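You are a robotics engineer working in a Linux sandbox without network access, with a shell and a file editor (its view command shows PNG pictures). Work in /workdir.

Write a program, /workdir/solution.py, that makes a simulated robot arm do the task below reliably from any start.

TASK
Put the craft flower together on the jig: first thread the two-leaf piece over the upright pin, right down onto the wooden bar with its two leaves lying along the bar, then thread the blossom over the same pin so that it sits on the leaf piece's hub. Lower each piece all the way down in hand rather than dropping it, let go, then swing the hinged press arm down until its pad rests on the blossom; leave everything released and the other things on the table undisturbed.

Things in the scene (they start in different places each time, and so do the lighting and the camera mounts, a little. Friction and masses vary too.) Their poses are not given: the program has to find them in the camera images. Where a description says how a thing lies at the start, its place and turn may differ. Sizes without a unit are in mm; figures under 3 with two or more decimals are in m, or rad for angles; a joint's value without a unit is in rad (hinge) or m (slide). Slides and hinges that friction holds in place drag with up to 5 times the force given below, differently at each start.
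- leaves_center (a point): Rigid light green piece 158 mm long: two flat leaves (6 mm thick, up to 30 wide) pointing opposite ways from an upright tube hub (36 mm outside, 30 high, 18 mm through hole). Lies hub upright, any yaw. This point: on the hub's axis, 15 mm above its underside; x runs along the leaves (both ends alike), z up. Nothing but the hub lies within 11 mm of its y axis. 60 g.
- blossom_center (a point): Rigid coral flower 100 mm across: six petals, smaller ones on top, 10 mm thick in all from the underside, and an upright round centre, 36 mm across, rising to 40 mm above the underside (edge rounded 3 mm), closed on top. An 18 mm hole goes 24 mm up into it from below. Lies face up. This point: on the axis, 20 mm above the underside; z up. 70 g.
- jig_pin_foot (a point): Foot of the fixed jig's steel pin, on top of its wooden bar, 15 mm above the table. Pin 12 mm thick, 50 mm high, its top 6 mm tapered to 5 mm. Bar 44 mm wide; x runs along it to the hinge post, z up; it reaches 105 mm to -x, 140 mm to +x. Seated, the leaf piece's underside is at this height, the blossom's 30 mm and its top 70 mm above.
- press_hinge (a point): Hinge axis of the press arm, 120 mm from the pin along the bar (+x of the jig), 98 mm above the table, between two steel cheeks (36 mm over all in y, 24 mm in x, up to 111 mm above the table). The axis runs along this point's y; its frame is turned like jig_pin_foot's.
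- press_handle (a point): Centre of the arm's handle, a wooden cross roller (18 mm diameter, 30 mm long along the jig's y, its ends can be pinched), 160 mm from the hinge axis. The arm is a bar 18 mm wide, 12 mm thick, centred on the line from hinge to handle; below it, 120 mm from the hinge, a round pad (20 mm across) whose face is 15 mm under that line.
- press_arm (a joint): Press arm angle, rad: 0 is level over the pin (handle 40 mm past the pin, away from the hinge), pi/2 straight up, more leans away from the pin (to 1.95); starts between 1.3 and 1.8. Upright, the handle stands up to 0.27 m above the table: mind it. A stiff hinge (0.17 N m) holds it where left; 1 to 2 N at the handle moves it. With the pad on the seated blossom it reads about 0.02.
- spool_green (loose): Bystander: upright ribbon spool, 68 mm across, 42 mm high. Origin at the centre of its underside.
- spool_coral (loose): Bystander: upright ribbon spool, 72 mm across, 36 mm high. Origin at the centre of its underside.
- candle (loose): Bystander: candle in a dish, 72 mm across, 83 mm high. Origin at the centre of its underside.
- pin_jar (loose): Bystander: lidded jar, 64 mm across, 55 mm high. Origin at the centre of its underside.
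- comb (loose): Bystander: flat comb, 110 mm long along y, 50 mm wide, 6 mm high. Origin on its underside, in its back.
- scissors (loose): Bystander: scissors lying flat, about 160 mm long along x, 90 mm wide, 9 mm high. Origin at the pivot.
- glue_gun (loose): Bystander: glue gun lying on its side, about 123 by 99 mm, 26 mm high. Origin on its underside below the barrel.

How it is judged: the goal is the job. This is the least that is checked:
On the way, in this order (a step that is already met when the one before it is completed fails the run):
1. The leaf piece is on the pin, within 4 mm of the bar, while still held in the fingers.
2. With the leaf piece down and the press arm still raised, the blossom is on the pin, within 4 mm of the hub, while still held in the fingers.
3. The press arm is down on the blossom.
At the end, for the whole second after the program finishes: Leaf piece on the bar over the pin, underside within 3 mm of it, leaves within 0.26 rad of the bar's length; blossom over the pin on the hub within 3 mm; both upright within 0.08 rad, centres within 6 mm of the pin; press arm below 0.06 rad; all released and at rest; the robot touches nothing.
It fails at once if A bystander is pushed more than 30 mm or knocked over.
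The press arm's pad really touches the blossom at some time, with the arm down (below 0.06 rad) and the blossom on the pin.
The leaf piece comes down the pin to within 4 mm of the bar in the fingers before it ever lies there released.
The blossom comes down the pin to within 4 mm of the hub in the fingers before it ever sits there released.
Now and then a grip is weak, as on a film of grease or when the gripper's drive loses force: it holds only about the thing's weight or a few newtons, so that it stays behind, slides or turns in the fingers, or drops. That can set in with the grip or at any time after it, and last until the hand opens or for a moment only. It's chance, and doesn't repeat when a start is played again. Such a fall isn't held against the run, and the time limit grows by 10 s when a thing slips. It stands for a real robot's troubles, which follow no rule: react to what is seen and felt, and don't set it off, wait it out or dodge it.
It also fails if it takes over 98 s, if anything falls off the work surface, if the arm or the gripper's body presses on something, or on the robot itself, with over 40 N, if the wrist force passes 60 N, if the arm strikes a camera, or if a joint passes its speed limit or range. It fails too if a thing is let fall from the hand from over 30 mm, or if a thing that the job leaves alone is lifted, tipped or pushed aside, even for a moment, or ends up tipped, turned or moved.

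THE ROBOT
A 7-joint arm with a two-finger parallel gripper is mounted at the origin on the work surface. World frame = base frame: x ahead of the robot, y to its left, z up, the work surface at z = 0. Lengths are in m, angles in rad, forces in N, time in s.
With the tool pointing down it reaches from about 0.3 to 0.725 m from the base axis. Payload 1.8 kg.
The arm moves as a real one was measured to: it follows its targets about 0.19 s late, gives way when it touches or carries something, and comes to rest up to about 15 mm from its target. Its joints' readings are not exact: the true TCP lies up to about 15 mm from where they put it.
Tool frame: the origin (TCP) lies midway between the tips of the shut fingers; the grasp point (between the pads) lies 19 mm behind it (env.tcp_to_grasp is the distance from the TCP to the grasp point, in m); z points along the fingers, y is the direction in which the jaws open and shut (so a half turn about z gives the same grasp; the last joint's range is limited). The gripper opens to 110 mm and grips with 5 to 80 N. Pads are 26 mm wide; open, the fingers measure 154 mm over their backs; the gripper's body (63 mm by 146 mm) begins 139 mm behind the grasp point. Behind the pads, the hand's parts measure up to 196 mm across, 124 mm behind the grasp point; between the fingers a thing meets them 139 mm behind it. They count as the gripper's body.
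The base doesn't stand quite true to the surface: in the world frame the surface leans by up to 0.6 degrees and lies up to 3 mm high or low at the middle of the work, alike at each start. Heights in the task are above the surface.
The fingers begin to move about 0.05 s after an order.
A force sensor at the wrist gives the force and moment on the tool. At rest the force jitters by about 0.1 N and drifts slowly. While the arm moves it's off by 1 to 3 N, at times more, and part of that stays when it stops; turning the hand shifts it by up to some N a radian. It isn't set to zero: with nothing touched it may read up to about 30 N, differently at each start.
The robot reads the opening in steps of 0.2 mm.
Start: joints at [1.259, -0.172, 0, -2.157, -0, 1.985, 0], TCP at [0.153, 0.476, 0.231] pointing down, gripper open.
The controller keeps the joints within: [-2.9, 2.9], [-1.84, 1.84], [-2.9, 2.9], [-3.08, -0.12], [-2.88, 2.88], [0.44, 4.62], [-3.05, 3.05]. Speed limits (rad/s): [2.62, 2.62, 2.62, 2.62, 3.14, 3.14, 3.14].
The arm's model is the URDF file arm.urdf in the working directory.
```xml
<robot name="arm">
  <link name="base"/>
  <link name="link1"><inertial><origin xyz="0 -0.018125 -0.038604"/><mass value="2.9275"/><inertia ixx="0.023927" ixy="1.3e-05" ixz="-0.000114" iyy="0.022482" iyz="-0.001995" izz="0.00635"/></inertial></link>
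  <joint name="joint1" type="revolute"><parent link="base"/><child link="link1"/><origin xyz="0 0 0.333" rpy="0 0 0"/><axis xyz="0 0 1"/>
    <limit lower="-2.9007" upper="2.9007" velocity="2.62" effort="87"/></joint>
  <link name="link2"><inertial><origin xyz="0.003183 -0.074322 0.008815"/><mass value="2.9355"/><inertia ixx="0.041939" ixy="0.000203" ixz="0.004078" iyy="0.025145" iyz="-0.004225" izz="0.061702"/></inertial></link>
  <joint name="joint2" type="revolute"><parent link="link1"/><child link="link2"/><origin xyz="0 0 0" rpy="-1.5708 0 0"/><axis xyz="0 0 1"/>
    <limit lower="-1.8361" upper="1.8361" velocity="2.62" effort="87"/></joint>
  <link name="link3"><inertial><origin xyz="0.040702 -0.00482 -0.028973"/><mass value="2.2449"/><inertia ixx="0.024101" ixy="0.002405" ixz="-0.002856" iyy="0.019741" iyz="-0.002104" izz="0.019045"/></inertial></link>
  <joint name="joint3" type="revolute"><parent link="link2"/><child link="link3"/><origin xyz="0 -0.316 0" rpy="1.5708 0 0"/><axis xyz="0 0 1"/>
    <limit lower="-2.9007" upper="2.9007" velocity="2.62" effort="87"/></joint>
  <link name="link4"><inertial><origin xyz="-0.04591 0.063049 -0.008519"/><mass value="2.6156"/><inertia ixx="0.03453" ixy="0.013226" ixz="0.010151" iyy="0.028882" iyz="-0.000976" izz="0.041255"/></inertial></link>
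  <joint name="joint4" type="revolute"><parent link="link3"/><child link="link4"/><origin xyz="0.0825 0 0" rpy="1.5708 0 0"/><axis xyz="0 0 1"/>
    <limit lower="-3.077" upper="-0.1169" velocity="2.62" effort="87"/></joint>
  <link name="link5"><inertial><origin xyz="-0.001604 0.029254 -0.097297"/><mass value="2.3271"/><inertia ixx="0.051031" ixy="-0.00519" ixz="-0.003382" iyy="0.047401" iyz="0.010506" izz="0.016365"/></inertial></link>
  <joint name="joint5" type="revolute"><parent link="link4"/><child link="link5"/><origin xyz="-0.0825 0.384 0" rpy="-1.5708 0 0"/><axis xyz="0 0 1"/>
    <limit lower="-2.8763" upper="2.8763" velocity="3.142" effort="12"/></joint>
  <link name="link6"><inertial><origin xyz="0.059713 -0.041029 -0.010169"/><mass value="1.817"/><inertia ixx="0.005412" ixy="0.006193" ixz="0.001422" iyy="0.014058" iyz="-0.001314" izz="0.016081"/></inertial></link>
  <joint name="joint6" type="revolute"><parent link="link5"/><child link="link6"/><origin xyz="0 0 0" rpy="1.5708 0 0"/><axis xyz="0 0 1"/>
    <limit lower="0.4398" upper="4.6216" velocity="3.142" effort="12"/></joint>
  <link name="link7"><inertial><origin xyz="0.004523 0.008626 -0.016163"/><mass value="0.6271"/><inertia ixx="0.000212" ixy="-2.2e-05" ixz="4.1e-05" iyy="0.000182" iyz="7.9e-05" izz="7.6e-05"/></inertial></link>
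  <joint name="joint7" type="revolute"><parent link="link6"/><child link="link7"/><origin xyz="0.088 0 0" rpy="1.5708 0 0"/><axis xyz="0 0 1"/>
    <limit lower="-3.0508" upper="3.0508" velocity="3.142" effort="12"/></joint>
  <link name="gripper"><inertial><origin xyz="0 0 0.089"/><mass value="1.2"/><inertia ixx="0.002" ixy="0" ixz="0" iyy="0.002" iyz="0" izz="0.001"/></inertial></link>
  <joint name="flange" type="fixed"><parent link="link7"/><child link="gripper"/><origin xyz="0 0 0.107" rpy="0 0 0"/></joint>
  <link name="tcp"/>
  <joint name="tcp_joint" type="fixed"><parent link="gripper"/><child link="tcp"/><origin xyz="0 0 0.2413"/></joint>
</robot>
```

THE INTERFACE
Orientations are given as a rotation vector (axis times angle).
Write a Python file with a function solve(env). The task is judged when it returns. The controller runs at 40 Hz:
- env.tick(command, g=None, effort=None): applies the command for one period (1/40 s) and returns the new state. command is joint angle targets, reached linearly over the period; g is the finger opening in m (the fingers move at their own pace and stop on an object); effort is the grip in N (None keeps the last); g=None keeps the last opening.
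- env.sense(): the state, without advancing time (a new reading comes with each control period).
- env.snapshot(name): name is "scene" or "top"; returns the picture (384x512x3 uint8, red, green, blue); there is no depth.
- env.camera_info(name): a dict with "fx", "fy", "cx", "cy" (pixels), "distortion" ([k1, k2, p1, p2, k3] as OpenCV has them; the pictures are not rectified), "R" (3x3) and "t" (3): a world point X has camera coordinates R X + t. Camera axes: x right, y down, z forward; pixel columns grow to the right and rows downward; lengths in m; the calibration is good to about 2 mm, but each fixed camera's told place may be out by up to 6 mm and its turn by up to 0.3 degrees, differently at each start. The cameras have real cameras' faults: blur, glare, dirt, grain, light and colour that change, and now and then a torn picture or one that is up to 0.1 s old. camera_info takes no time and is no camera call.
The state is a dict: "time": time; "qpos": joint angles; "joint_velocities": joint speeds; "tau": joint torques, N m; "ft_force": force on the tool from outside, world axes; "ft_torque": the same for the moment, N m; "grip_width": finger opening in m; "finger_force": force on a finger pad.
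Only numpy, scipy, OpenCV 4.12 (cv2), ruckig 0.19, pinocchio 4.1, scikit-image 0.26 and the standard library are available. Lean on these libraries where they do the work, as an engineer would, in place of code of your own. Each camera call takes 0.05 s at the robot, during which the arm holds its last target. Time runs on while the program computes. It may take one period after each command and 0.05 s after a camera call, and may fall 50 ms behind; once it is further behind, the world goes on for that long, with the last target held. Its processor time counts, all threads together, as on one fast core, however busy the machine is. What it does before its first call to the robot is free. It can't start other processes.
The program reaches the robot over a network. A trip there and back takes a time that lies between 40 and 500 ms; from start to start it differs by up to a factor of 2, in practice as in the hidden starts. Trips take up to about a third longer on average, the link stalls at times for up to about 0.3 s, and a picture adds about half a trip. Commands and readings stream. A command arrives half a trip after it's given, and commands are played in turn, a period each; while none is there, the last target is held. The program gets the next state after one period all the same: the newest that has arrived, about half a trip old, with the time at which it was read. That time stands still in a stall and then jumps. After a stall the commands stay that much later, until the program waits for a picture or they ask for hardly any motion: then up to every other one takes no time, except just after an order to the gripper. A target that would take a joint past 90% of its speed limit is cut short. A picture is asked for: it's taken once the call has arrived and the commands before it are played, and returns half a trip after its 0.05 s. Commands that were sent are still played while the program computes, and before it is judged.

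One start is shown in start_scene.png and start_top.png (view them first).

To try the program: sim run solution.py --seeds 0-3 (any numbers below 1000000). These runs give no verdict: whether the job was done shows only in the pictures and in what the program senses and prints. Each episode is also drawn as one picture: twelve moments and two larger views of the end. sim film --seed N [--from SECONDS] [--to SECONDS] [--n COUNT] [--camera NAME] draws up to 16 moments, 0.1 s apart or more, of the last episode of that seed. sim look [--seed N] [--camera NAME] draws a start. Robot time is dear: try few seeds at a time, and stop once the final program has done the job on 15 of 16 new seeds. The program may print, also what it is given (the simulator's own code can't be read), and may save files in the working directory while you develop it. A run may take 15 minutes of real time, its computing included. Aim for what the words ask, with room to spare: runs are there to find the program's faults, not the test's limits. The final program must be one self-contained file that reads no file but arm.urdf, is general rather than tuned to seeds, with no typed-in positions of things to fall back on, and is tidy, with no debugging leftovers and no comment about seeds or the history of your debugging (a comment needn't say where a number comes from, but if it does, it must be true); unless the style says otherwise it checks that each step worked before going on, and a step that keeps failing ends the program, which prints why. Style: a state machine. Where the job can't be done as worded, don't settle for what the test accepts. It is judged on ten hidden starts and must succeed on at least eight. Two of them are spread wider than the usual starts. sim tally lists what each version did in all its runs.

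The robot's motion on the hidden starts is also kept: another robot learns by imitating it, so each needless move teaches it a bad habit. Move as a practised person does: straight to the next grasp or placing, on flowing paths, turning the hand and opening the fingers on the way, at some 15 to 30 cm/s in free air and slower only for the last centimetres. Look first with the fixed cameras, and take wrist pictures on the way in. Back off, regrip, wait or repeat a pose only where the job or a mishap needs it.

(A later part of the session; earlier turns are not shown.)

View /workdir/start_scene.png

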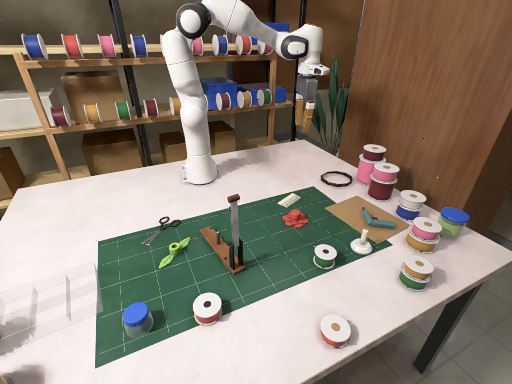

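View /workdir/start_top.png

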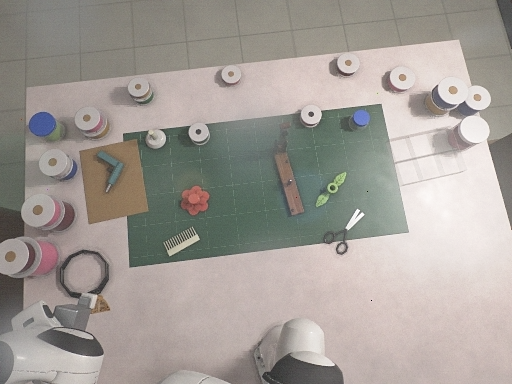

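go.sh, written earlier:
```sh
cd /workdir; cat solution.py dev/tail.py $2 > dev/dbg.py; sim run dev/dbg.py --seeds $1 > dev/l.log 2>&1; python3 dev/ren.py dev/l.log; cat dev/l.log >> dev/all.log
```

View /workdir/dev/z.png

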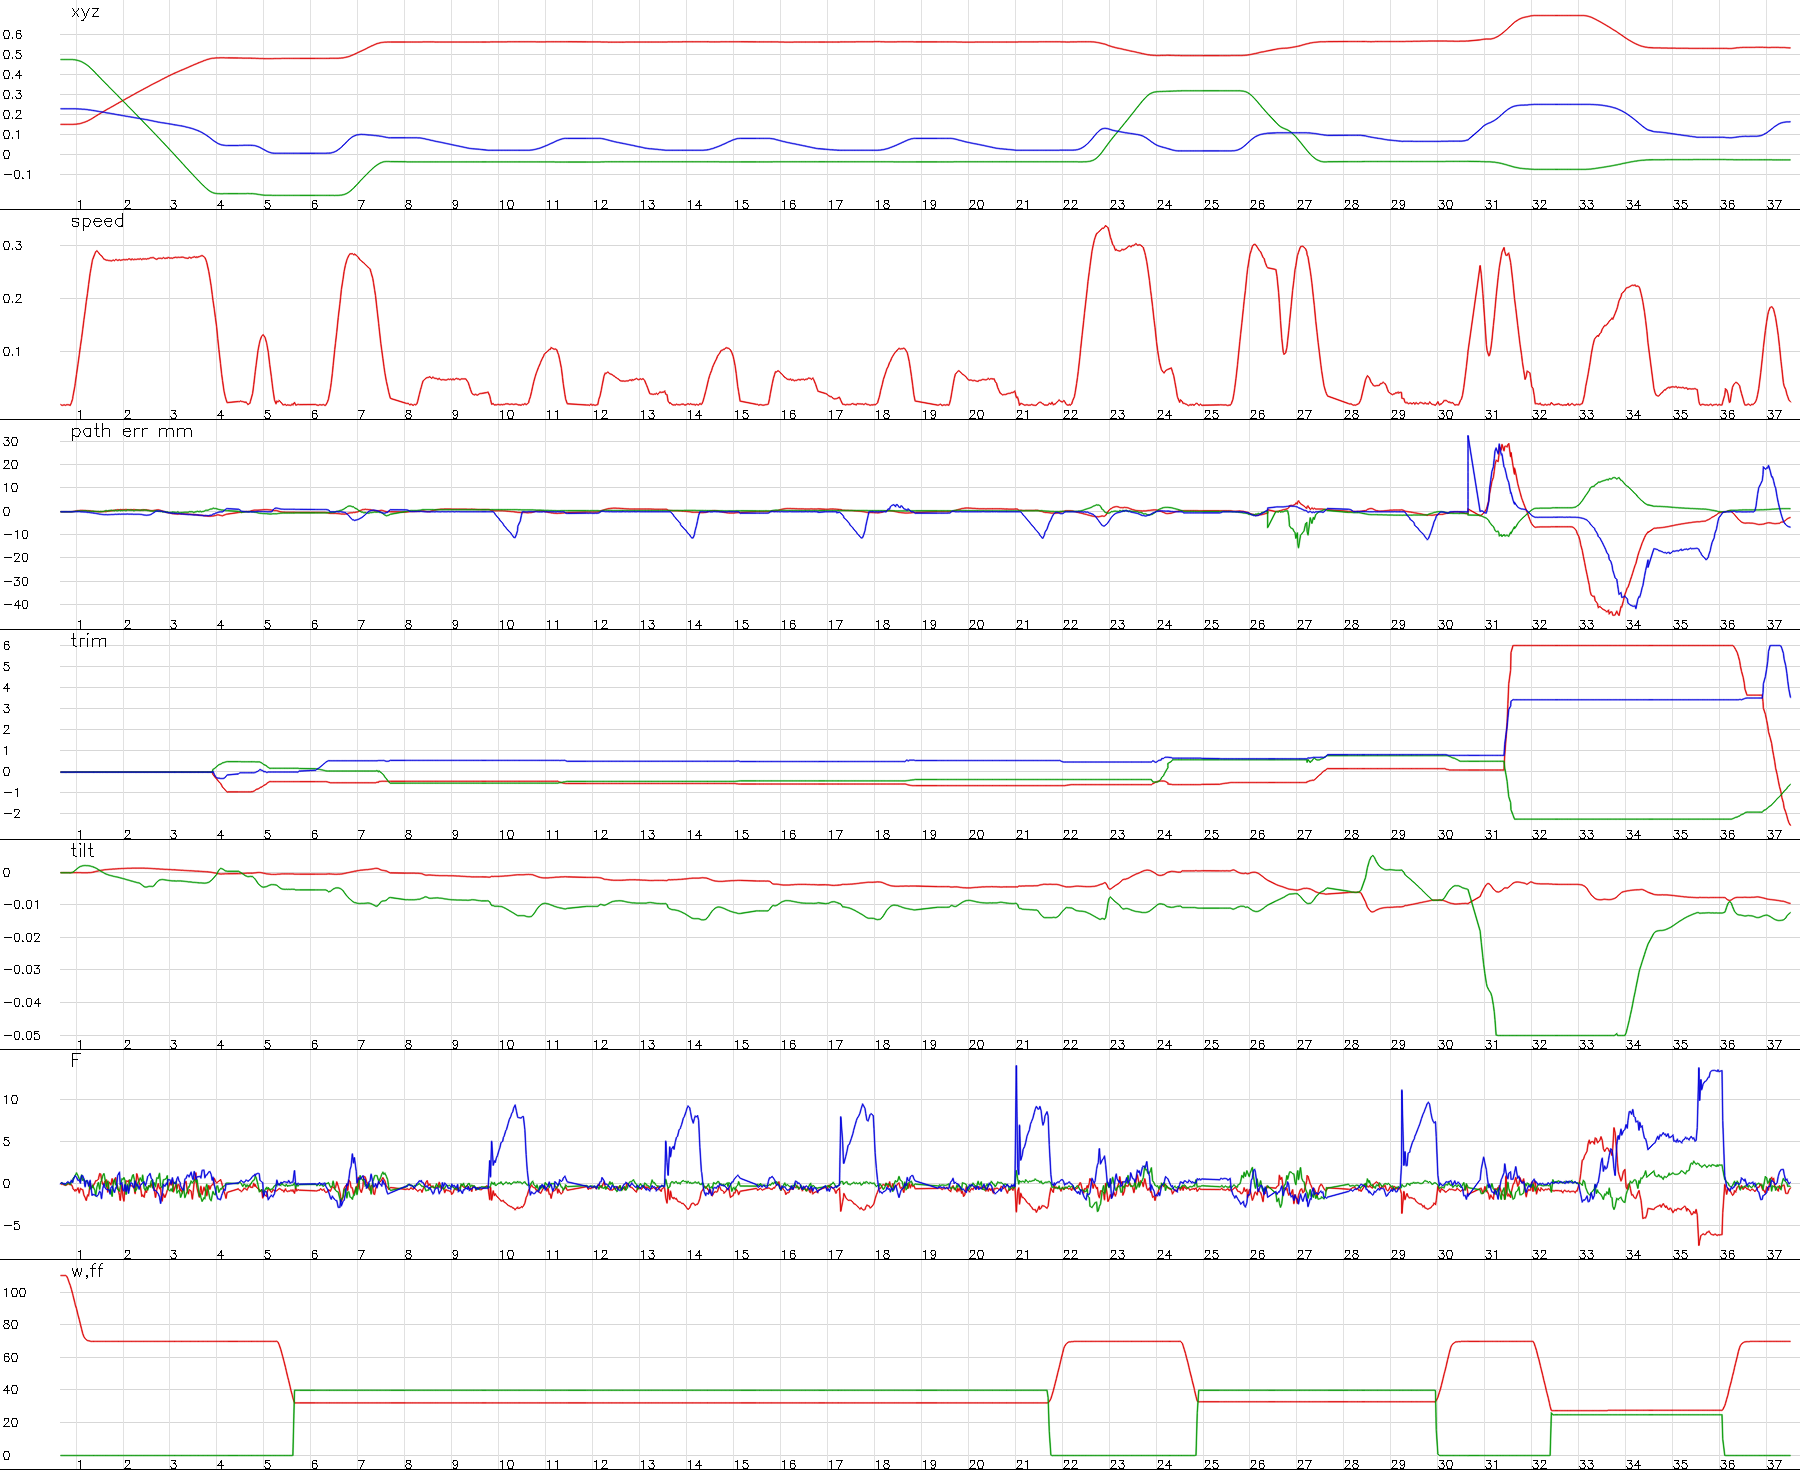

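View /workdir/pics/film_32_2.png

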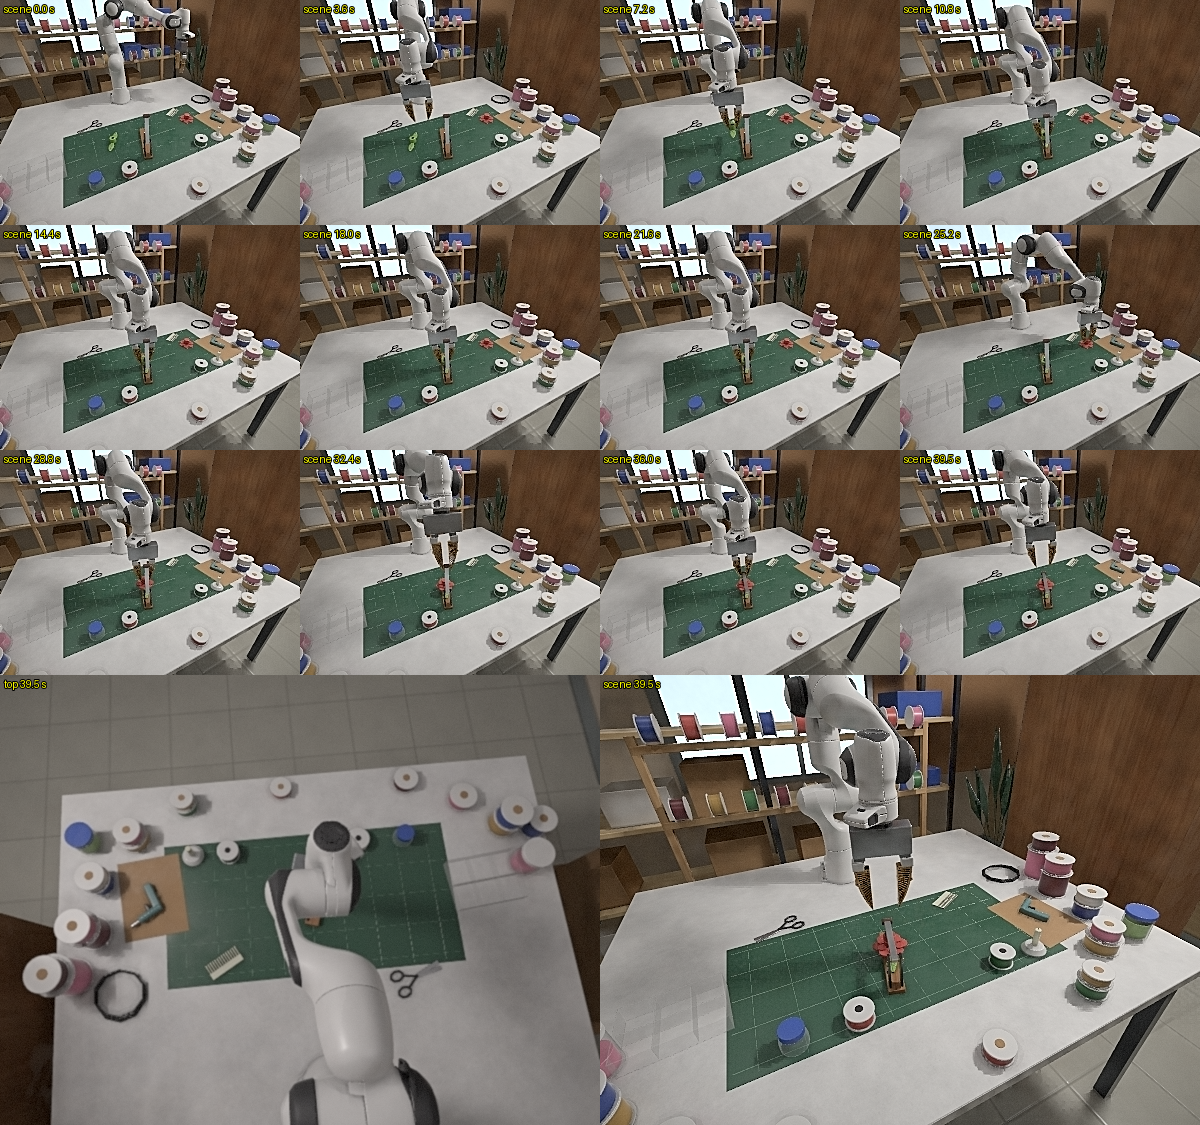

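```bash
cd /workdir; PYTHONPATH=dev python3 - <<'E'
from ed import *
between('        # Readings come late','    def move(','''        self.trail.append(kinematics.hand(self.wanted).translation - self.trim)

        # Readings come late by an unknown time, so compare with the nearest recent aim.
        if free and self.state["time"] > before and self.speed() < 0.08:
            misses = np.array(self.trail) - kinematics.hand(self.q).translation
            miss = np.clip(misses[np.linalg.norm(misses, axis=1).argmin()], -3 * MM, 3 * MM)
            miss -= np.clip(miss, -0.4 * MM, 0.4 * MM)
            self.trim = np.clip(self.trim + 2 * DT * miss, -4 * MM, 4 * MM)

''')
between('    def settle(','# ------','''    def settle(self):
        """Wait until the arm has caught up with its commands."""
        aim = self.aim().translation
        self.hold(0.9, lambda: self.speed() < 0.012 and np.linalg.norm(self.hand().translation - aim) < 6 * MM)


''')
rep('''self.state["ft_torque"]])

        self.trail''','''self.state["ft_torque"]])
        self.trail''','deque(maxlen=16)','deque(maxlen=40)',
'''        self.state = self.env.tick(''','''        before = self.state["time"]
        self.state = self.env.tick(''',
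'''    def wrench(self''','''    def speed(self):
        return np.linalg.norm(self.kinematics.jacobian(self.q, "tcp")[:3] @ self.state["joint_velocities"])

    def wrench(self''',
'''        self.trim = np.zeros(3)
''','''        self.trim, self.push, self.pushing = np.zeros((3, 3))
''',
'''        flange = kinematics.jac''','''        self.pushing += 0.15 * (self.push - self.pushing)
        flange = kinematics.jac''',
'''                  + 0.9 * self.FRICTION''','''                  + self.pushing @ kinematics.jacobian(self.wanted, "tcp")[:3]
                  + 0.9 * self.FRICTION''')
between('    def lower(','    # ---- states','''    def lower(self, frames, floor):
        """Go down until the piece is stopped or lost; at the height `floor` a light touch will do."""
        arm = self.arm
        rest = arm.wrench()[2]

        def stopped():
            there = abs(self.from_pin(self.belief.carried(arm.q))[2] - floor) < 4 * MM and arm.speed() < 0.008
            return arm.wrench(4)[2] - rest > (3.5 if there else 8) or not self.holding()
        return arm.move(frames, 0.055, 22 * MM, 0.025, stopped, free=False) or arm.hold(0.8, stopped)

''')
rep('self.lower(frames, 8, speed=0.05, last=22 * MM, last_speed=0.025)','self.lower(frames, seat)','self.lower([raised(spot, 5 * MM)], 5, speed=0.05)','self.lower([spot], 0)')
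between('        angles = np.linspace(self.belief.get("press")','        self.setback("the press arm did not come','''        angles = np.linspace(self.belief.get("press")[0], -0.18, 16)[1:]
        rest, drag = arm.wrench()[2], deque([0.0], maxlen=12)

        def ended():
            angle, force = self.felt_angle(), arm.wrench(4)[2] - rest
            arm.push = -self.HINGE_DRAG * (self.belief.jig() * press_frame(angle)).rotation[:, 2]
            if angle > 0.06:
                drag.append(force)
            bearing = angle < 0.1 and force > np.median(drag) + 4 and arm.speed() < 0.008
            return bearing or angle < -0.03 or not self.holding(HANDLE_LENGTH)

        arc = [self.on_handle(angle) for angle in angles]
        felt = arm.move(arc, 0.2, 45 * MM, 0.03, ended, free=False) or arm.hold(0.8, ended)
        arm.push = np.zeros(3)
        if felt and self.holding(HANDLE_LENGTH) and self.felt_angle() > -0.03:
            return self.withdraw
''')
rep('''    def close(self''','''    def felt_angle(self):
        """The press arm's angle, going by the hand that holds it."""
        x, _, z = self.from_pin(self.arm.hand() * pose(self.PINCH_DEPTH * UP)) - HINGE
        return np.arctan2(z, -x)

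    def close(self''','pose(-14 * MM * UP)','pose(-self.PINCH_DEPTH * UP)','''    TIP_HEIGHT =''','''    PINCH_DEPTH = 14 * MM
    HINGE_DRAG = 3.0
    TIP_HEIGHT =''','''        arm.move([raised(start, rise), goal])
''','''        arm.move([raised(start, rise), goal], speed=0.27)
''')
rep("            state=state()\n","            if n in('withdraw','swing','find_handle'): print('    felt %.3f'%self.felt_angle(),b.get('press'))\n            state=state()\n",fn='dev/tail.py')
E
bash dev/go.sh 6-13; grep -v "see top\|wood\|handle \[\|TAG\|printed\|drawn\|m=[01]\.\|survey\|reach\|grip w\|line_up\|carry" dev/l.log
```

```bash
cd /workdir; python3 -c "
import cv2,numpy as np
cv2.imwrite('dev/z.png',np.vstack([cv2.imread(f'data/f_s{s}.png')[520:780] for s in (1,4,5,6,8,9,11)]))"
```

View /workdir/dev/z.png

```text
seed 6: ran (27.18 s, 1.43 s of it while the program computed)
  peaks (forces smoothed over 0.04 s; joint_speed as a share of its limit): {'wrist_N': 15.8, 'joint_speed': 0.4}
        scan 1.7500000000000004
        see scene leaves [-0.46 -0.99  0.13 -0.   -0.02] sd [0.24 0.19 0.03 0.03 0.02] c=0.21 m=3.7
        see scene leaves [ 0.04 -0.21  0.04  0.03  0.05] sd [0.52 0.31 0.06 0.07 0.07] c=0.30 m=2.0
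    8.1 thread w=32.1 ff=29 held [-2.1   0.1   9.8   0.    0.01 -0.  ] frompin [-2.69 -0.11 76.91]
    10.0 release w=32.3 ff=29 held [-2.1   0.04 10.61  0.    0.01 -0.  ] frompin [ 1.08 -0.36 14.5 ]
        see scene blossom [ 0.43  0.25 -0.03 -0.05 -0.07] sd [0.27 0.23 0.03 0.03 0.03] c=0.38 m=2.9
    16.6 thread w=31.8 ff=40 held [-1.35  0.2  -0.3  -0.   -0.01  0.77] frompin [ 0.53  1.3  75.56]
    18.3 release w=31.8 ff=40 held [-1.64  0.17 -0.3  -0.   -0.01  0.77] frompin [ 1.39  1.4  44.9 ]
    18.8 take_handle w=45.9 ff=0
    21.1 swing w=26.7 ff=25
        felt 1.762 [1.75]
    23.7 withdraw w=26.7 ff=25
        felt 0.005 [1.75]
        scan 0.02
    end 25.6 joints [ 3.77  8.21  6.11  1.27  8.32 -4.14  0.83] table [-2.44 -5.42 -4.  ] jig [ 0.44  0.05 -0.09] [1.75]
    The flower is assembled and the press arm is down.
seed 7: ran (30.2 s, 1.85 s of it while the program computed)
  peaks (forces smoothed over 0.04 s; joint_speed as a share of its limit): {'wrist_N': 12.7, 'joint_speed': 0.34}
        scan 1.5000000000000002
    9.9 thread w=32.3 ff=40 held [ 1.11  0.19  7.65  0.   -0.01 -0.01] frompin [ 1.37 -4.01 76.32]
    12.1 release w=32.3 ff=40 held [ 1.26  0.18  7.85  0.   -0.01 -0.01] frompin [ 0.57 -0.28 14.89]
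    16.5 recover w=20.1 ff=0
    16.5 s: the blossom slipped from the fingers; trying again
        see scene blossom [ 0.34 -0.29  0.01 -0.01 -0.07] sd [0.21 0.2  0.02 0.02 0.02] c=0.47 m=2.7
    20.7 thread w=31.3 ff=40 held [-0.13  0.05 -1.91  0.   -0.01  0.5 ] frompin [-2.18 -0.95 76.17]
    22.1 release w=31.5 ff=40 held [-0.11  0.04 -1.84  0.   -0.01  0.5 ] frompin [ 0.36  0.18 44.95]
    22.5 take_handle w=51.0 ff=0
    24.5 swing w=26.7 ff=25
        felt 1.533 [1.53]
    27.0 withdraw w=26.7 ff=25
        felt -0.004 [1.53]
        scan 0.02
    end 28.6 joints [ 5.84  4.61  1.42 -4.51 11.26 -2.59  0.89] table [ 0.1  -6.22 -0.34] jig [ 0.51  0.13 -0.18] [1.53]
    The flower is assembled and the press arm is down.
seed 8: ran (27.16 s, 1.24 s of it while the program computed)
  peaks (forces smoothed over 0.04 s; joint_speed as a share of its limit): {'wrist_N': 16.28, 'joint_speed': 0.39}
        scan 1.4500000000000002
        see scene leaves [-0.07  0.02  0.11  0.03  0.05] sd [0.23 0.2  0.04 0.02 0.03] c=0.22 m=2.8
        see scene leaves [ 1.   -0.19 -0.04 -0.03 -0.06] sd [0.3  0.29 0.06 0.02 0.03] c=0.26 m=2.7
    7.5 thread w=32.3 ff=40 held [-0.26  0.05  8.34  0.   -0.    0.01] frompin [ 0.33  1.82 76.47]
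    9.4 release w=32.3 ff=40 held [-0.3   0.03  8.55  0.   -0.    0.01] frompin [ 0.72  0.4  14.84]
    16.9 thread w=33.1 ff=40 held [-0.78  0.16 -0.91 -0.   -0.   -0.25] frompin [ 1.14  0.51 77.45]
    18.4 release w=33.1 ff=40 held [-1.01  0.17 -1.19 -0.   -0.   -0.25] frompin [-0.    0.93 45.12]
    18.9 take_handle w=44.2 ff=0
    21.1 swing w=27.7 ff=25
        felt 1.437 [1.43]
    23.6 withdraw w=27.7 ff=25
        felt 0.004 [1.43]
        scan 0.02
    end 25.5 joints [ 6.27  5.06  1.89 -1.52  8.67 -4.79 -0.24] table [-1.38 -7.05 -2.09] jig [0.49 0.12 0.2 ] [1.43]
    The flower is assembled and the press arm is down.
seed 9: ran (25.57 s, 1.43 s of it while the program computed)
  peaks (forces smoothed over 0.04 s; joint_speed as a share of its limit): {'wrist_N': 14.34, 'joint_speed': 0.39}
        scan 1.6500000000000004
        see scene blossom [ 1.17 -1.25  0.  ] sd [0.18 0.18 0.02] c=0.50 m=2.0
        see scene leaves [0.33 0.04 0.05] sd [0.26 0.24 0.03] c=0.24 m=2.1
        see scene leaves [ 0.7  -0.46  0.32  0.02  0.05] sd [0.34 0.32 0.07 0.05 0.04] c=0.20 m=4.8
    4.8 s: the leaves moved in the fingers
    7.1 thread w=32.3 ff=40 held [ 4.7  -0.01 12.93 -0.   -0.03 -0.03] frompin [ 1.99  4.86 80.31]
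    9.0 release w=32.3 ff=40 held [ 4.2   0.03 11.52 -0.   -0.03 -0.03] frompin [-0.32  1.38 15.23]
        see scene finger [0.4  1.32] sd [0.19 0.22] c=0.23 m=2.1
        see scene blossom [ 0.64  0.4   0.02 -0.02 -0.  ] sd [0.23 0.22 0.02 0.03 0.03] c=0.46 m=2.4
    16.0 thread w=33.1 ff=40 held [-1.18  0.33  0.96  0.   -0.01  0.  ] frompin [ 0.96  0.96 76.22]
    17.2 release w=33.1 ff=40 held [-0.64  0.27  1.36  0.   -0.01  0.  ] frompin [-0.7  0.8 44.9]
    17.7 take_handle w=45.1 ff=0
    19.8 swing w=27.7 ff=25
        felt 1.672 [1.67]
    22.3 withdraw w=27.7 ff=25
        felt 0.004 [1.67]
        scan 0.02
    end 24.0 joints [ 8.3   4.63  3.87 -1.51  5.1  -3.99  0.7 ] table [ 0.37 -6.56  1.03] jig [0.43 0.08 0.19] [1.67]
    The flower is assembled and the press arm is down.
seed 10: ran (31.88 s, 1.27 s of it while the program computed)
  peaks (forces smoothed over 0.04 s; joint_speed as a share of its limit): {'wrist_N': 17.51, 'joint_speed': 0.36}
        scan 1.6500000000000004
        see scene leaves [ 1.21 -0.2   0.   -0.02 -0.01] sd [0.24 0.2  0.03 0.02 0.02] c=0.22 m=2.1
        see scene leaves [ 0.94 -0.64  0.03  0.03  0.02] sd [0.23 0.27 0.03 0.03 0.02] c=0.25 m=2.8
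    8.6 thread w=32.5 ff=40 held [ 5.7   0.61 12.3  -0.   -0.01  0.01] frompin [-2.29  2.65 76.53]
    10.4 release w=32.3 ff=40 held [ 6.21  0.58 12.8  -0.   -0.01  0.01] frompin [-0.57  0.11 14.75]
    16.8 thread w=33.0 ff=40 held [-0.63  0.16 -1.12  0.    0.    0.55] frompin [-1.34  0.17 76.71]
        see scene blossom [-0.24 -2.41 -0.    0.05  0.01] sd [0.2  0.19 0.02 0.03 0.02] c=0.33 m=9.7
    20.4 s: the blossom moved in the fingers
    20.4 s: the blossom caught on the pin; trying again
    21.4 thread w=32.5 ff=29 held [-0.87  0.23  8.75  0.    0.03  0.54] frompin [ 0.15  0.07 72.89]
    22.8 release w=32.6 ff=29 held [-3.88  0.35  5.91 -0.    0.03  0.54] frompin [-1.5  -0.71 45.29]
    23.3 take_handle w=55.9 ff=0
    25.5 swing w=26.7 ff=25
        felt 1.649 [1.65]
    28.4 withdraw w=26.7 ff=25
        felt -0.007 [1.65]
        scan 0.06
    end 30.4 joints [ 4.96  6.12  2.54 -2.4  14.21 -5.3  -2.45] table [ 1.   -4.67 -2.68] jig [ 0.56 -0.07 -0.25] [1.65]
    The flower is assembled and the press arm is down.
seed 11: ran (26.5 s, 1.57 s of it while the program computed)
  peaks (forces smoothed over 0.04 s; joint_speed as a share of its limit): {'wrist_N': 15.36, 'joint_speed': 0.35}
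        scan 1.4500000000000002
        see scene finger [-1.95 -1.83] sd [0.19 0.37] c=0.14 m=2.7
        see scene finger [-0.32 -0.95] sd [0.24 0.37] c=0.19 m=2.2
        see scene leaves [ 0.35  0.06  0.17 -0.01 -0.03] sd [0.28 0.2  0.05 0.05 0.06] c=0.14 m=3.7
    7.6 thread w=32.3 ff=40 held [-0.24 -0.02  7.29  0.    0.    0.01] frompin [-1.28  0.2  76.29]
    9.5 release w=32.3 ff=40 held [-0.24 -0.03  7.33  0.    0.    0.01] frompin [ 0.04  0.23 14.96]
        see scene blossom [ 0.27 -0.13  0.02  0.05 -0.02] sd [0.21 0.2  0.02 0.02 0.03] c=0.47 m=2.2
    16.6 thread w=33.0 ff=41 held [-1.89 -0.01 -0.27 -0.   -0.    0.3 ] frompin [-1.35  0.27 76.98]
    18.0 release w=33.0 ff=41 held [-1.78 -0.04 -0.19 -0.   -0.    0.3 ] frompin [-0.19  1.48 44.99]
    18.4 take_handle w=51.7 ff=0
    20.6 swing w=27.7 ff=25
        felt 1.476 [1.47]
    23.1 withdraw w=27.7 ff=25
        felt 0.001 [1.47]
        scan 0.06
    end 24.9 joints [ 7.   -0.37  4.51 -5.32  8.19 -6.04 -1.2 ] table [-2.45 -9.17 -3.18] jig [ 0.46  0.1  -0.33] [1.47]
    The flower is assembled and the press arm is down.
seed 12: ran (27.85 s, 1.37 s of it while the program computed)
  peaks (forces smoothed over 0.04 s; joint_speed as a share of its limit): {'wrist_N': 15.95, 'joint_speed': 0.5}
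        scan 1.4500000000000002
        see scene leaves [-0.01  0.    0.08 -0.   -0.01] sd [0.23 0.19 0.03 0.03 0.03] c=0.19 m=2.4
        see scene leaves [-0.4   0.08  0.31 -0.   -0.05] sd [0.45 0.37 0.07 0.04 0.04] c=0.29 m=4.7
    9.2 s: the leaves moved in the fingers
    9.2 thread w=31.3 ff=40 held [ 0.01  0.1   9.51  0.   -0.01 -0.05] frompin [-0.11  1.85 77.62]
        see scene finger [-0.22  1.1 ] sd [0.21 0.37] c=0.22 m=2.8
        see scene leaves [-1.2   0.52  0.14 -0.    0.02] sd [0.41 0.27 0.05 0.03 0.03] c=0.28 m=6.1
    12.3 s: the leaves moved in the fingers
    12.3 release w=31.3 ff=40 held [-1.    0.06  6.25  0.    0.03 -0.04] frompin [ 1.5   0.98 14.98]
        see scene blossom [ 0.34  0.21 -0.03 -0.02 -0.01] sd [0.2  0.2  0.02 0.02 0.03] c=0.46 m=2.3
    18.7 thread w=31.5 ff=40 held [ 1.46  0.12 -1.64 -0.   -0.    1.05] frompin [-1.72 -0.39 75.83]
    19.9 release w=31.5 ff=40 held [ 1.55  0.1  -1.69 -0.   -0.    1.05] frompin [-0.64  0.66 45.06]
    20.3 take_handle w=45.9 ff=0
    22.3 swing w=26.7 ff=25
        felt 1.466 [1.46]
    24.7 withdraw w=26.7 ff=25
        felt -0.009 [1.46]
        scan 0.06
    end 26.3 joints [ 9.27 -0.91 -4.34 -5.25 12.58 -6.84 -0.09] table [ 0.05  0.42 -1.52] jig [ 0.44 -0.03 -0.22] [1.46]
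    The flower is assembled and the press arm is down.
seed 13: ran (26.39 s, 1.09 s of it while the program computed)
  peaks (forces smoothed over 0.04 s; joint_speed as a share of its limit): {'wrist_N': 15.28, 'joint_speed': 0.29}
        scan 1.5000000000000002
    8.9 thread w=32.3 ff=40 held [2.49 0.07 9.49 0.   0.   0.01] frompin [-0.09 -1.07 75.8 ]
    10.8 release w=32.3 ff=40 held [ 3.55  0.01 10.55  0.    0.    0.01] frompin [ 0.17 -0.27 14.66]
    16.1 thread w=32.8 ff=40 held [-0.34 -0.12 -3.58 -0.    0.    0.53] frompin [ 0.11 -0.63 75.83]
    17.4 release w=32.8 ff=40 held [-0.24 -0.12 -3.56 -0.    0.    0.53] frompin [-0.67 -0.35 45.01]
    17.9 take_handle w=44.2 ff=0
    20.1 swing w=27.7 ff=25
        felt 1.516 [1.52]
    22.7 withdraw w=27.7 ff=25
        felt 0.010 [1.52]
        scan 0.02
    end 24.8 joints [ 3.2  -0.4   5.86 -6.51  5.79 -6.27 -0.09] table [ 0.94 -6.48 -7.43] jig [ 0.59  0.1  -0.16] [1.52]
    The flower is assembled and the press arm is down.
8 run
```

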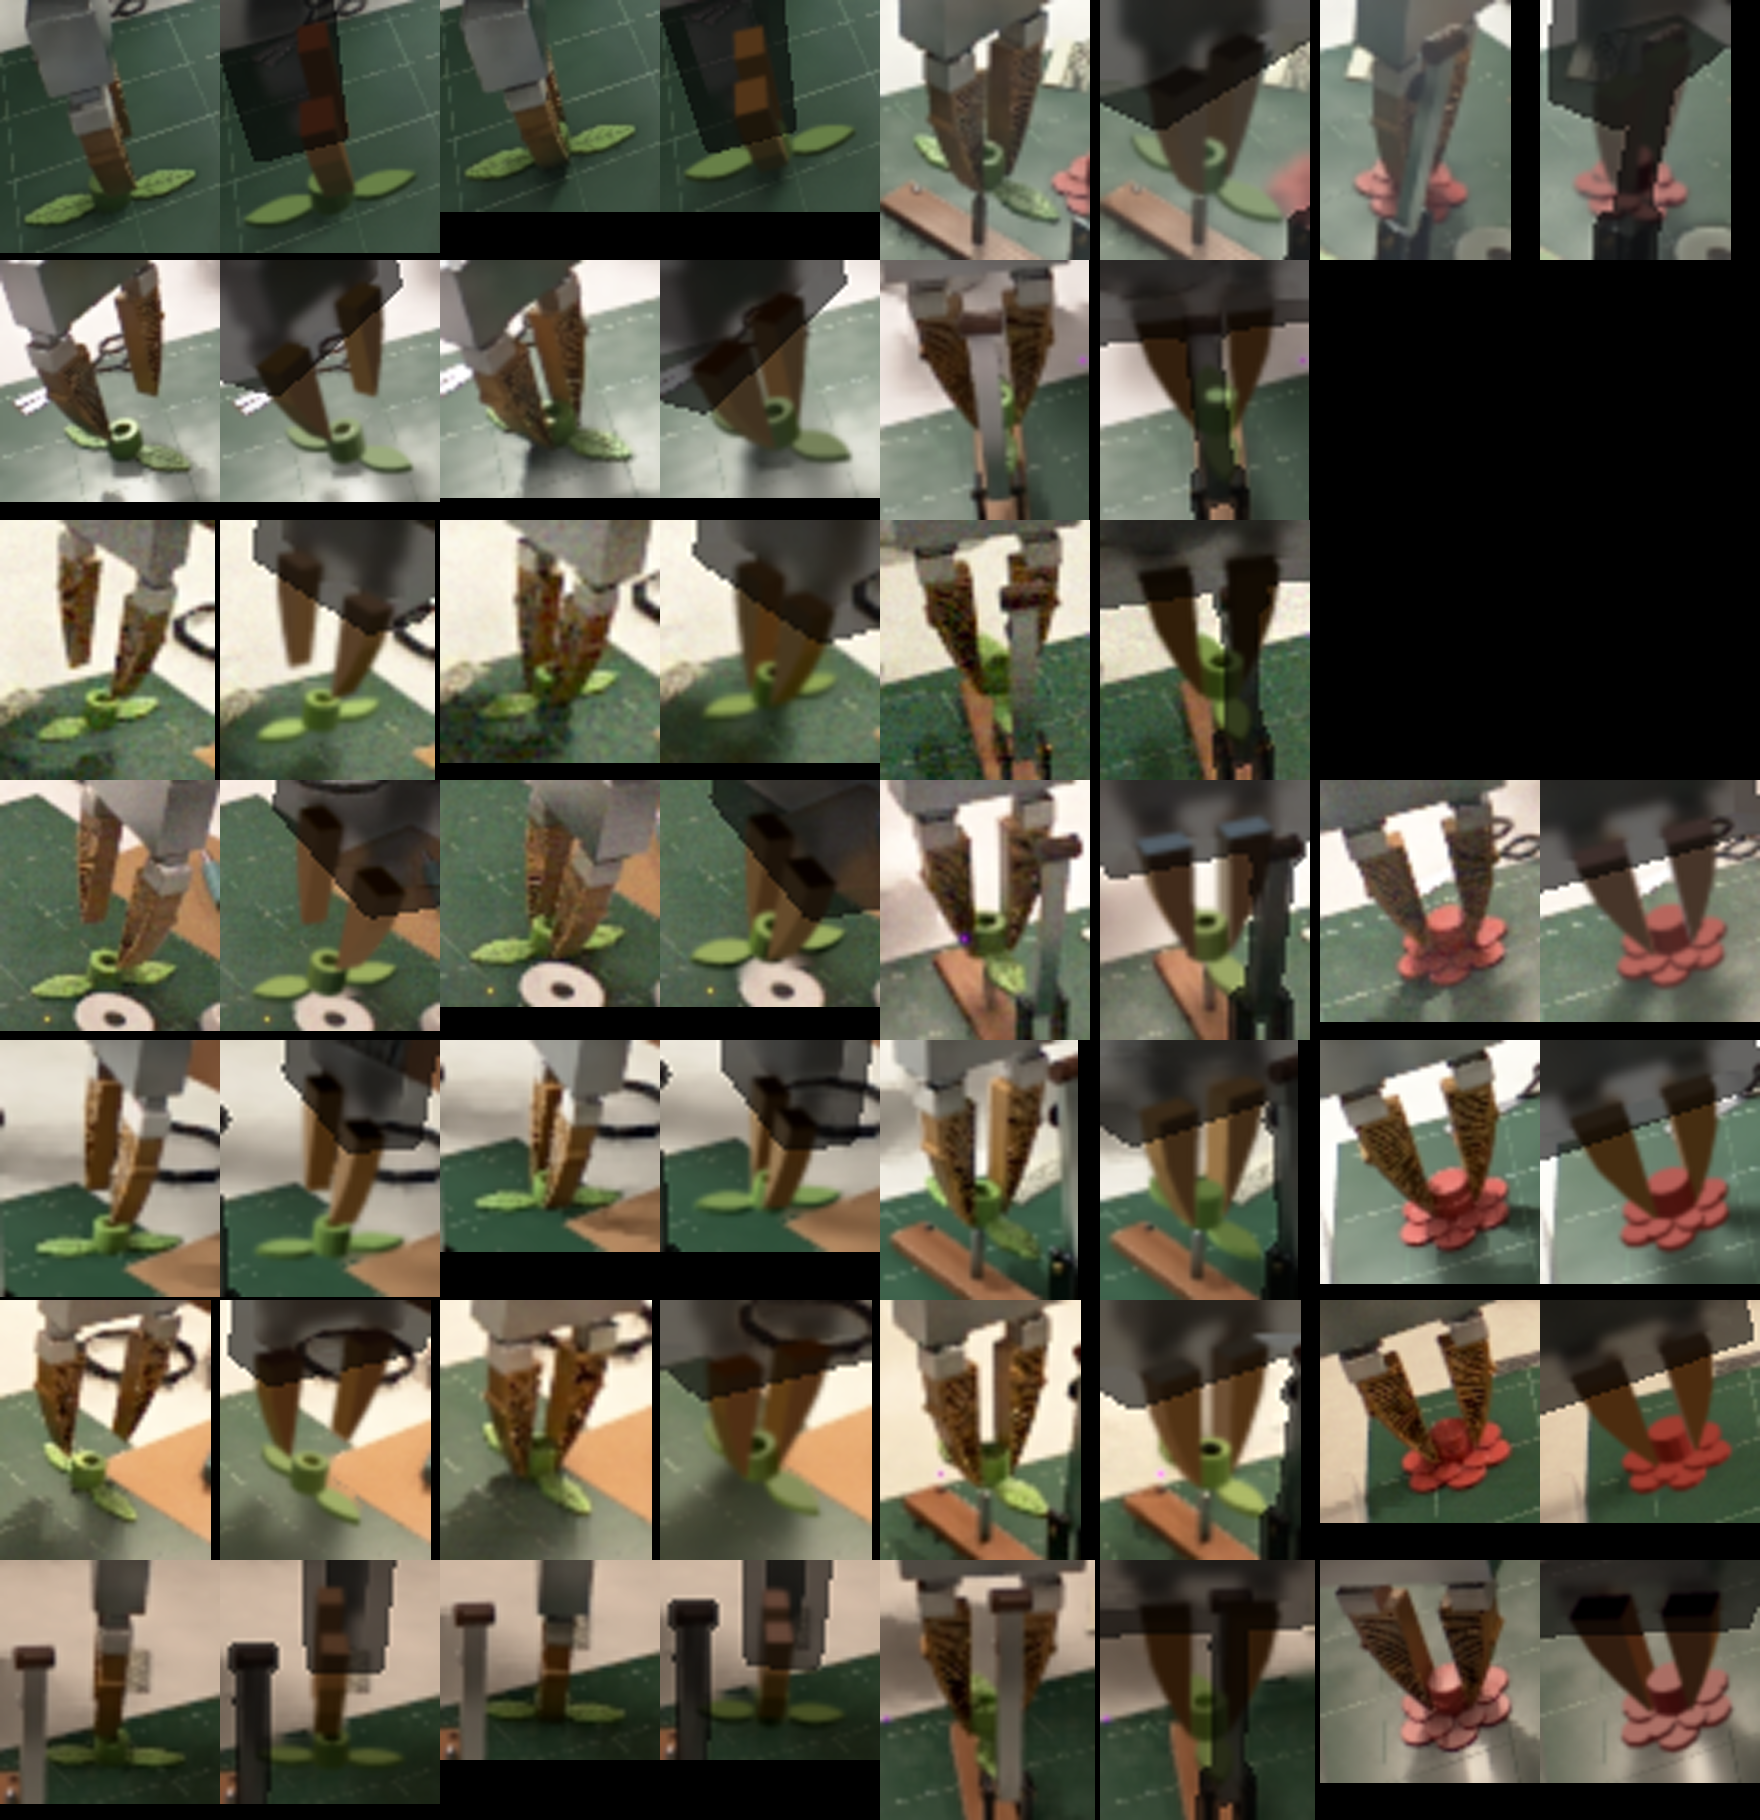

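```bash
cd /workdir; cat > dev/seat.py <<'E'
import sys,pickle; sys.path[:0]=['.','dev']
from solution import *
np.set_printoptions(precision=1,suppress=True,linewidth=190)
d=pickle.load(open(f'data/r_s{sys.argv[1]}.pkl','rb')); t0,t1=map(float,sys.argv[2:4]); b=Belief(Kinematics()); b.x=[e for e in d['ev'] if e[2]['time']<=t0][-1][3]
L=[l[2] for l in d['log'] if t0<l[2]['time']<t1]
for s in L[::int(sys.argv[4])]: print('%.2f'%s['time'],b.jig().actInv(b.carried(s['qpos']).translation)*1e3,s['ft_force']-L[0]['ft_force'],'%.1f %.1f'%(s['grip_width']*1e3,s['finger_force']))
E
python3 dev/seat.py 10 16.9 23 5; echo; python3 dev/seat.py 12 9.3 12.4 5
cat > dev/cal.py <<'E'
import os; os.environ['OMP_NUM_THREADS']=os.environ['OPENBLAS_NUM_THREADS']='1'
import sys,pickle,glob; sys.path[:0]=['.','dev']
from solution import *
from scipy.optimize import minimize
np.set_printoptions(precision=2,suppress=True,linewidth=190)
K=Kinematics(); E=[]
for fn in sorted(glob.glob('data/r_s*.pkl')):
    d=pickle.load(open(fn,'rb')); b=Belief(K); ev=d['ev']; C={n:Camera(n,d[n]) for n in ('top','scene')}; n=len(b.x)
    if len(ev)<3 or int(fn[8:-4])>=900: continue
    x0=np.r_[ev[1][3],np.zeros(6+4)]; x0[:22]=0; sl={'leaves':b.slot['held'],'blossom':slice(n,n+6)}; good={}
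    for p in sl:
        e=[k for k in ev if k[1]==p and k[0] in('reach','grip','carry','line_up','thread','release','recover')]
        if [k[0] for k in e]==['reach','grip','carry','line_up','thread','release'] and e[5][2]['time']-e[4][2]['time']<2.5 and abs(e[2][3]-e[5][3])[-4]<.003:
            good[p]=(e[2][2]['qpos'],e[5][2]['qpos']); x0[sl[p]]=e[5][3][b.slot['held']]; x0[sl[p]][[1,3,4]]=0
    obs=[o for i,o in enumerate(d['obs']) if i>1 and (o[0]=='survey' or o[1] in good) and o[3]!='handle']
    def f(x,tags=None):
        def hand(q): return b.hand(q-pin.computeGeneralizedGravity(K.model,K.data,q)*x[n+6]*.01,x)
        def car(q,p): return hand(q)*frame_from(x[sl[p]])*pose(-b.PIVOT)
        r=[]
        def add(v,*t):
            r.extend(v)
            if tags is not None: tags.extend(t)
        for st,p,c,m,px,cov,q,s in obs:
            if m=='wood': X=b.jig(x).act(np.array([x[n+8],0,BAR_TOP+x[n+9]])); k=c[0]+'wood'
            elif m=='finger': X=hand(q).act((.03+x[n+7])*UP); k='fing'
            elif st in('survey','reach'): X=b.lying(m,x).act(b.PIVOT); k=c[0]+'ly'
            else: X=car(q,p).act(b.PIVOT); k='h'+p[0]
            add(C[c].project(b.as_seen(C[c],x).act(X))-px,k+'u',k+'v')
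        for p,(q1,q2) in good.items():
            add(hand(q1).rotation.T[[0,2]]@(car(q1,p).translation-b.lying(p,x).translation)*1e3,'gx','gz')
            add((b.jig(x).actInv(car(q2,p).translation)-Job.SEAT[p]*UP)*1e3,'sx','sx','sz')
        return np.array(r)
    tags=[]; r=f(x0,tags); E.append((fn,r,approx_fprime(x0,f,1e-6),tags))
T=sorted({t for e in E for t in e[3]}-{'sx'}); G=list(range(12,22))+list(range(n+6,n+10))+list(range(12)); gs=np.r_[[.008]*7,.003,.008,.008,.01,.002,.002,.002,([.002]*3+[.002]*3)*2]
if len(sys.argv)>1: gs[eval(sys.argv[1])]=1e-7
def nll(h,out=False):
    h=np.exp(h); sd=dict(zip(T,h[4:])); sd['sx']=2; s=np.zeros(n+10)
    s[:12]=([h[0]*1e-3]*3+[h[1]*1e-3]*3)*2; s[12:19]=h[2]*1e-3; s[16:19]=h[3]*1e-3; s[22:24]=s[26:28]=s[32:34]=.03
    for k in sl.values(): s[k]=[.03,.0003,.03,0,0,0]
    A=np.diag(gs**-2); B=np.zeros(len(G)); c=0
    for fn,r,H,t in E:
        S=(H*s**2)@H.T+np.diag([sd[k]**2 for k in t]); Si=np.linalg.inv(S); g=H[:,G]; A=A+g.T@Si@g; B-=g.T@Si@r; c+=r@Si@r+np.linalg.slogdet(S)[1]
    m=np.linalg.solve(A,B)
    if out: return m,np.sqrt(np.diag(np.linalg.inv(A)))
    return (c-m@B+np.linalg.slogdet(A)[1])/2+((np.log(h)-h0)**2).sum()/2
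h0=np.log([3,3,2,2]+[.4]*len(T)); r=minimize(nll,h0,method='L-BFGS-B'); h=np.exp(r.x); print(len(E),'nll %.1f'%r.fun,'cam t,r, joints',h[:4],dict(zip(T,h[4:].round(2).tolist())))
for v in nll(r.x,True): v=v*1e3; print('joints',v[:7],'table',v[7:10],'sag,fingz,barx,barz',v[10:14],'cams',v[14:])
E
python3 dev/cal.py;python3 dev/cal.py "np.r_[14:26]"; python3 dev/cal.py "np.r_[10:26]"
```

```text
16.93 [-1.3  0.2 76.7] [0. 0. 0.] 33.0 40.0
17.05 [-1.3  0.2 76.7] [-0.3  0.2 -0.3] 32.0 29.7
17.18 [-1.1  0.2 75.8] [-0.3  0.   1.1] 32.0 29.1
17.31 [-0.8  0.1 69.7] [-0.9  0.3 -0.3] 32.0 29.1
17.43 [-1.5  0.1 62.2] [ 0.1 -0.  -0. ] 32.0 29.1
17.56 [-1.2  0.1 55.8] [ 0.4  0.4 -0.9] 32.0 29.1
17.68 [-1.1  0.2 51.9] [-0.6 -0.  -0.3] 32.0 29.1
17.80 [-1.1  0.2 49.8] [-0.   0.   0.1] 32.0 29.1
17.93 [-1.1  0.2 47. ] [ 0.2 -0.3 -0.2] 32.0 29.1
18.05 [-0.3  0.3 45.7] [-0.6  0.2  2.9] 32.1 29.1
18.18 [-0.1  0.3 45. ] [-0.8  0.1  3. ] 32.1 29.1
18.31 [ 0.3  0.4 43.1] [-0.7  0.1  3. ] 32.3 29.1
18.43 [ 0.7  0.5 40.2] [-0.5  0.3  3.6] 32.5 29.1
18.56 [ 1.2  0.5 38.3] [-1.3  0.   4.8] 32.6 29.3
18.68 [ 1.3  0.5 38.3] [-1.2  0.   5.3] 32.6 29.1
18.80 [ 1.3  0.5 38.3] [-1.3  0.   5.1] 32.6 29.1
18.93 [ 1.3  0.5 38.3] [-1.4  0.1  5.3] 32.6 29.1
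19.06 [ 1.3  0.5 38.3] [-1.3  0.2  5.2] 32.6 29.1
19.18 [ 1.3  0.5 38.3] [-1.4 -0.1  5.3] 32.6 29.1
19.31 [ 1.3  0.5 38.3] [-1.3 -0.1  5.2] 32.6 29.1
19.43 [ 1.3  0.5 38.3] [-1.4 -0.   5.4] 32.6 29.1
19.56 [ 1.3  0.5 38.3] [-1.3  0.   5.2] 32.6 29.1
19.68 [ 1.3  0.5 38.3] [-1.5  0.1  5.3] 32.6 29.1
19.80 [ 1.3  0.5 38.3] [-1.4  0.1  5.1] 32.6 29.1
19.93 [ 1.3  0.5 38.3] [-1.3  0.2  5.2] 32.6 29.1
20.06 [ 1.3  0.5 38.3] [-1.3 -0.   5.4] 32.6 29.1
20.49 [ 1.3  0.5 38.3] [-1.3  0.1  5.3] 32.6 29.1
20.62 [ 1.3  0.5 38.3] [-1.4  0.   5.3] 32.6 29.1
20.74 [ 1.4  0.5 38.5] [-0.3 -0.4  2.5] 32.6 29.0
20.87 [ 1.2  0.5 41.7] [-0.1 -0.4 -1.3] 32.5 29.1
20.98 [ 1.2  0.4 50. ] [ 0.1 -0.5  0.2] 32.5 29.1
21.11 [ 1.3  0.4 60. ] [-0.1  0.1  1.2] 32.5 29.1
21.57 [ 1.1  0.3 63.4] [-0.1 -0.1 -0.3] 32.5 29.1
21.70 [ 1.1  0.3 63.4] [-0.2 -0.1 -0.5] 32.5 29.1
21.82 [ 1.   0.3 63.4] [ 0.3  0.  -0.1] 32.5 29.1
21.95 [ 1.3 -0.3 61.2] [ 0.3 -0.5  0.6] 32.5 29.1
22.07 [-0.1 -0.9 55.1] [-0.9 -0.4 -0.2] 32.5 29.2
22.19 [ 0.7 -0.8 48.8] [ 0.4 -0.1 -0.1] 32.5 29.1
22.32 [ 0.9 -0.8 43.6] [ 0.2 -0.1 -0. ] 32.5 29.1
22.45 [ 1.  -0.8 40.9] [ 0.2 -0.3 -0.1] 32.5 29.1
22.57 [ 1.9 -0.6 39.3] [-0.5  0.   3.3] 32.5 29.2
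22.69 [ 2.  -0.6 39.2] [-0.7 -0.1  3.8] 32.5 29.2
22.82 [ 2.7 -0.5 38.8] [-0.9  0.5  5.5] 32.6 29.3
22.95 [ 3.6 -0.4 38.3] [-1.1  0.3  7.3] 32.6 29.3

9.32 [-0.1  1.8 77.6] [0. 0. 0.] 31.3 40.0
9.45 [-0.1  1.8 77.6] [-0.  -0.1 -0.2] 31.3 40.0
9.57 [-0.5  1.6 76.9] [ 0.4 -0.3  0. ] 31.3 40.0
9.69 [-1.6  1.1 74.5] [ 0.  -0.4 -0.3] 31.3 40.0
9.82 [-1.5  1.  68.7] [ 0.1 -0.  -0.2] 31.3 40.0
9.96 [ 0.1  1.  61.6] [ 0.6 -0.1  0.2] 31.3 40.0
10.07 [ 0.1  1.1 55.3] [ 0.2 -0.9  0.1] 31.3 40.0
10.21 [ 0.1  1.1 47.8] [ 0.1 -0.9 -0.3] 31.3 40.0
10.32 [ 0.1  1.1 41.4] [ 1.  -0.8 -0.2] 31.3 40.0
10.45 [ 0.   1.1 34.5] [-0.1 -0.5 -0.3] 31.3 40.0
10.57 [ 0.   1.1 27.7] [ 0.4 -0.4 -0.5] 31.3 40.0
10.70 [ 0.   1.1 22.8] [ 0.  -0.4 -0.2] 31.3 40.0
10.82 [-0.1  1.1 20.4] [-0.4 -0.1  1.6] 31.3 40.0
10.96 [ 0.5  1.2 19.1] [-2.   0.4  5.7] 31.3 40.0
11.08 [ 1.4  1.4 19.1] [-1.8  0.1  6.2] 31.3 40.0
11.20 [ 2.   1.5 19. ] [-2.2 -0.   8.1] 31.3 40.0
11.33 [ 2.6  1.6 19. ] [-3.1  0.5 10.6] 31.3 40.0
11.45 [ 3.   1.7 19. ] [-2.3  0.1  8.8] 31.3 40.0
11.58 [ 3.   1.6 19. ] [-2.5  0.2  9.2] 31.3 40.0
11.70 [ 3.   1.6 19. ] [-2.4  0.2  9.1] 31.3 40.0
11.82 [ 3.   1.7 19. ] [-2.4  0.1  9.2] 31.3 40.0
11.95 [ 3.   1.6 19. ] [-2.4  0.1  9. ] 31.3 40.0
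12.07 [ 3.   1.7 19. ] [-2.4  0.2  9.3] 31.3 40.0
14 nll 373.8 cam t,r, joints [2.09 2.38 0.56 1.24] {'fingu': 0.11, 'fingv': 0.46, 'gx': 0.26, 'gz': 0.17, 'hbu': 0.17, 'hbv': 0.11, 'hlu': 0.35, 'hlv': 0.27, 'slyu': 0.12, 'slyv': 0.07, 'swoodu': 0.19, 'swoodv': 0.08, 'sz': 0.16, 'tlyu': 0.12, 'tlyv': 0.35, 'twoodu': 0.24, 'twoodv': 0.18}
joints [ 5.62 -1.15  1.69 -6.58 10.91  0.31  0.53] table [ 0.32 -6.64 -2.4 ] sag,fingz,barx,barz [ 9.82  2.72 -0.81 -0.61] cams [ 0.69 -0.34  1.76  1.62 -0.57  0.54  0.03  1.26  1.25 -0.22 -0.57 -0.42]
joints [4.23 3.62 3.45 2.2  3.77 3.52 7.62] table [1.26 0.18 0.94] sag,fingz,barx,barz [3.52 1.34 0.53 0.22] cams [1.32 1.39 1.36 0.99 1.3  1.2  1.61 1.61 1.39 1.24 1.32 1.39]
14 nll 489.7 cam t,r, joints [1.99 2.44 0.56 1.21] {'fingu': 0.11, 'fingv': 0.47, 'gx': 0.28, 'gz': 0.16, 'hbu': 0.16, 'hbv': 0.11, 'hlu': 0.35, 'hlv': 0.28, 'slyu': 0.12, 'slyv': 0.06, 'swoodu': 0.2, 'swoodv': 0.08, 'sz': 0.16, 'tlyu': 0.11, 'tlyv': 0.38, 'twoodu': 0.26, 'twoodv': 0.17}
joints [ 5.1  -1.92  3.25 -5.79  9.52  0.62  0.7 ] table [ 1.27 -6.58 -2.58] sag,fingz,barx,barz [10.59  3.06 -0.86 -0.64] cams [ 0. -0.  0.  0.  0.  0.  0.  0. -0.  0. -0. -0.]
joints [4.03 3.41 3.17 2.14 3.61 3.23 7.62] table [0.71 0.17 0.91] sag,fingz,barx,barz [3.32 1.02 0.52 0.22] cams [0. 0. 0. 0. 0. 0. 0. 0. 0. 0. 0. 0.]
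14 nll 546.4 cam t,r, joints [2.15 2.67 0.56 1.08] {'fingu': 0.13, 'fingv': 0.44, 'gx': 0.32, 'gz': 0.26, 'hbu': 0.16, 'hbv': 0.13, 'hlu': 0.34, 'hlv': 0.28, 'slyu': 0.12, 'slyv': 0.06, 'swoodu': 0.16, 'swoodv': 0.1, 'sz': 0.29, 'tlyu': 0.12, 'tlyv': 0.37, 'twoodu': 0.35, 'twoodv': 0.19}
joints [ 5.06  7.67  3.13  1.44 10.18 -8.65  1.8 ] table [-1.7  -6.69 -6.57] sag,fingz,barx,barz [ 0.  0. -0. -0.] cams [-0.  0.  0.  0.  0.  0. -0.  0.  0.  0.  0. -0.]
joints [4.23 1.04 3.32 2.2  3.83 3.42 7.64] table [0.52 0.27 1.15] sag,fingz,barx,barz [0. 0. 0. 0.] cams [0. 0. 0. 0. 0. 0. 0. 0. 0. 0. 0. 0.]
```

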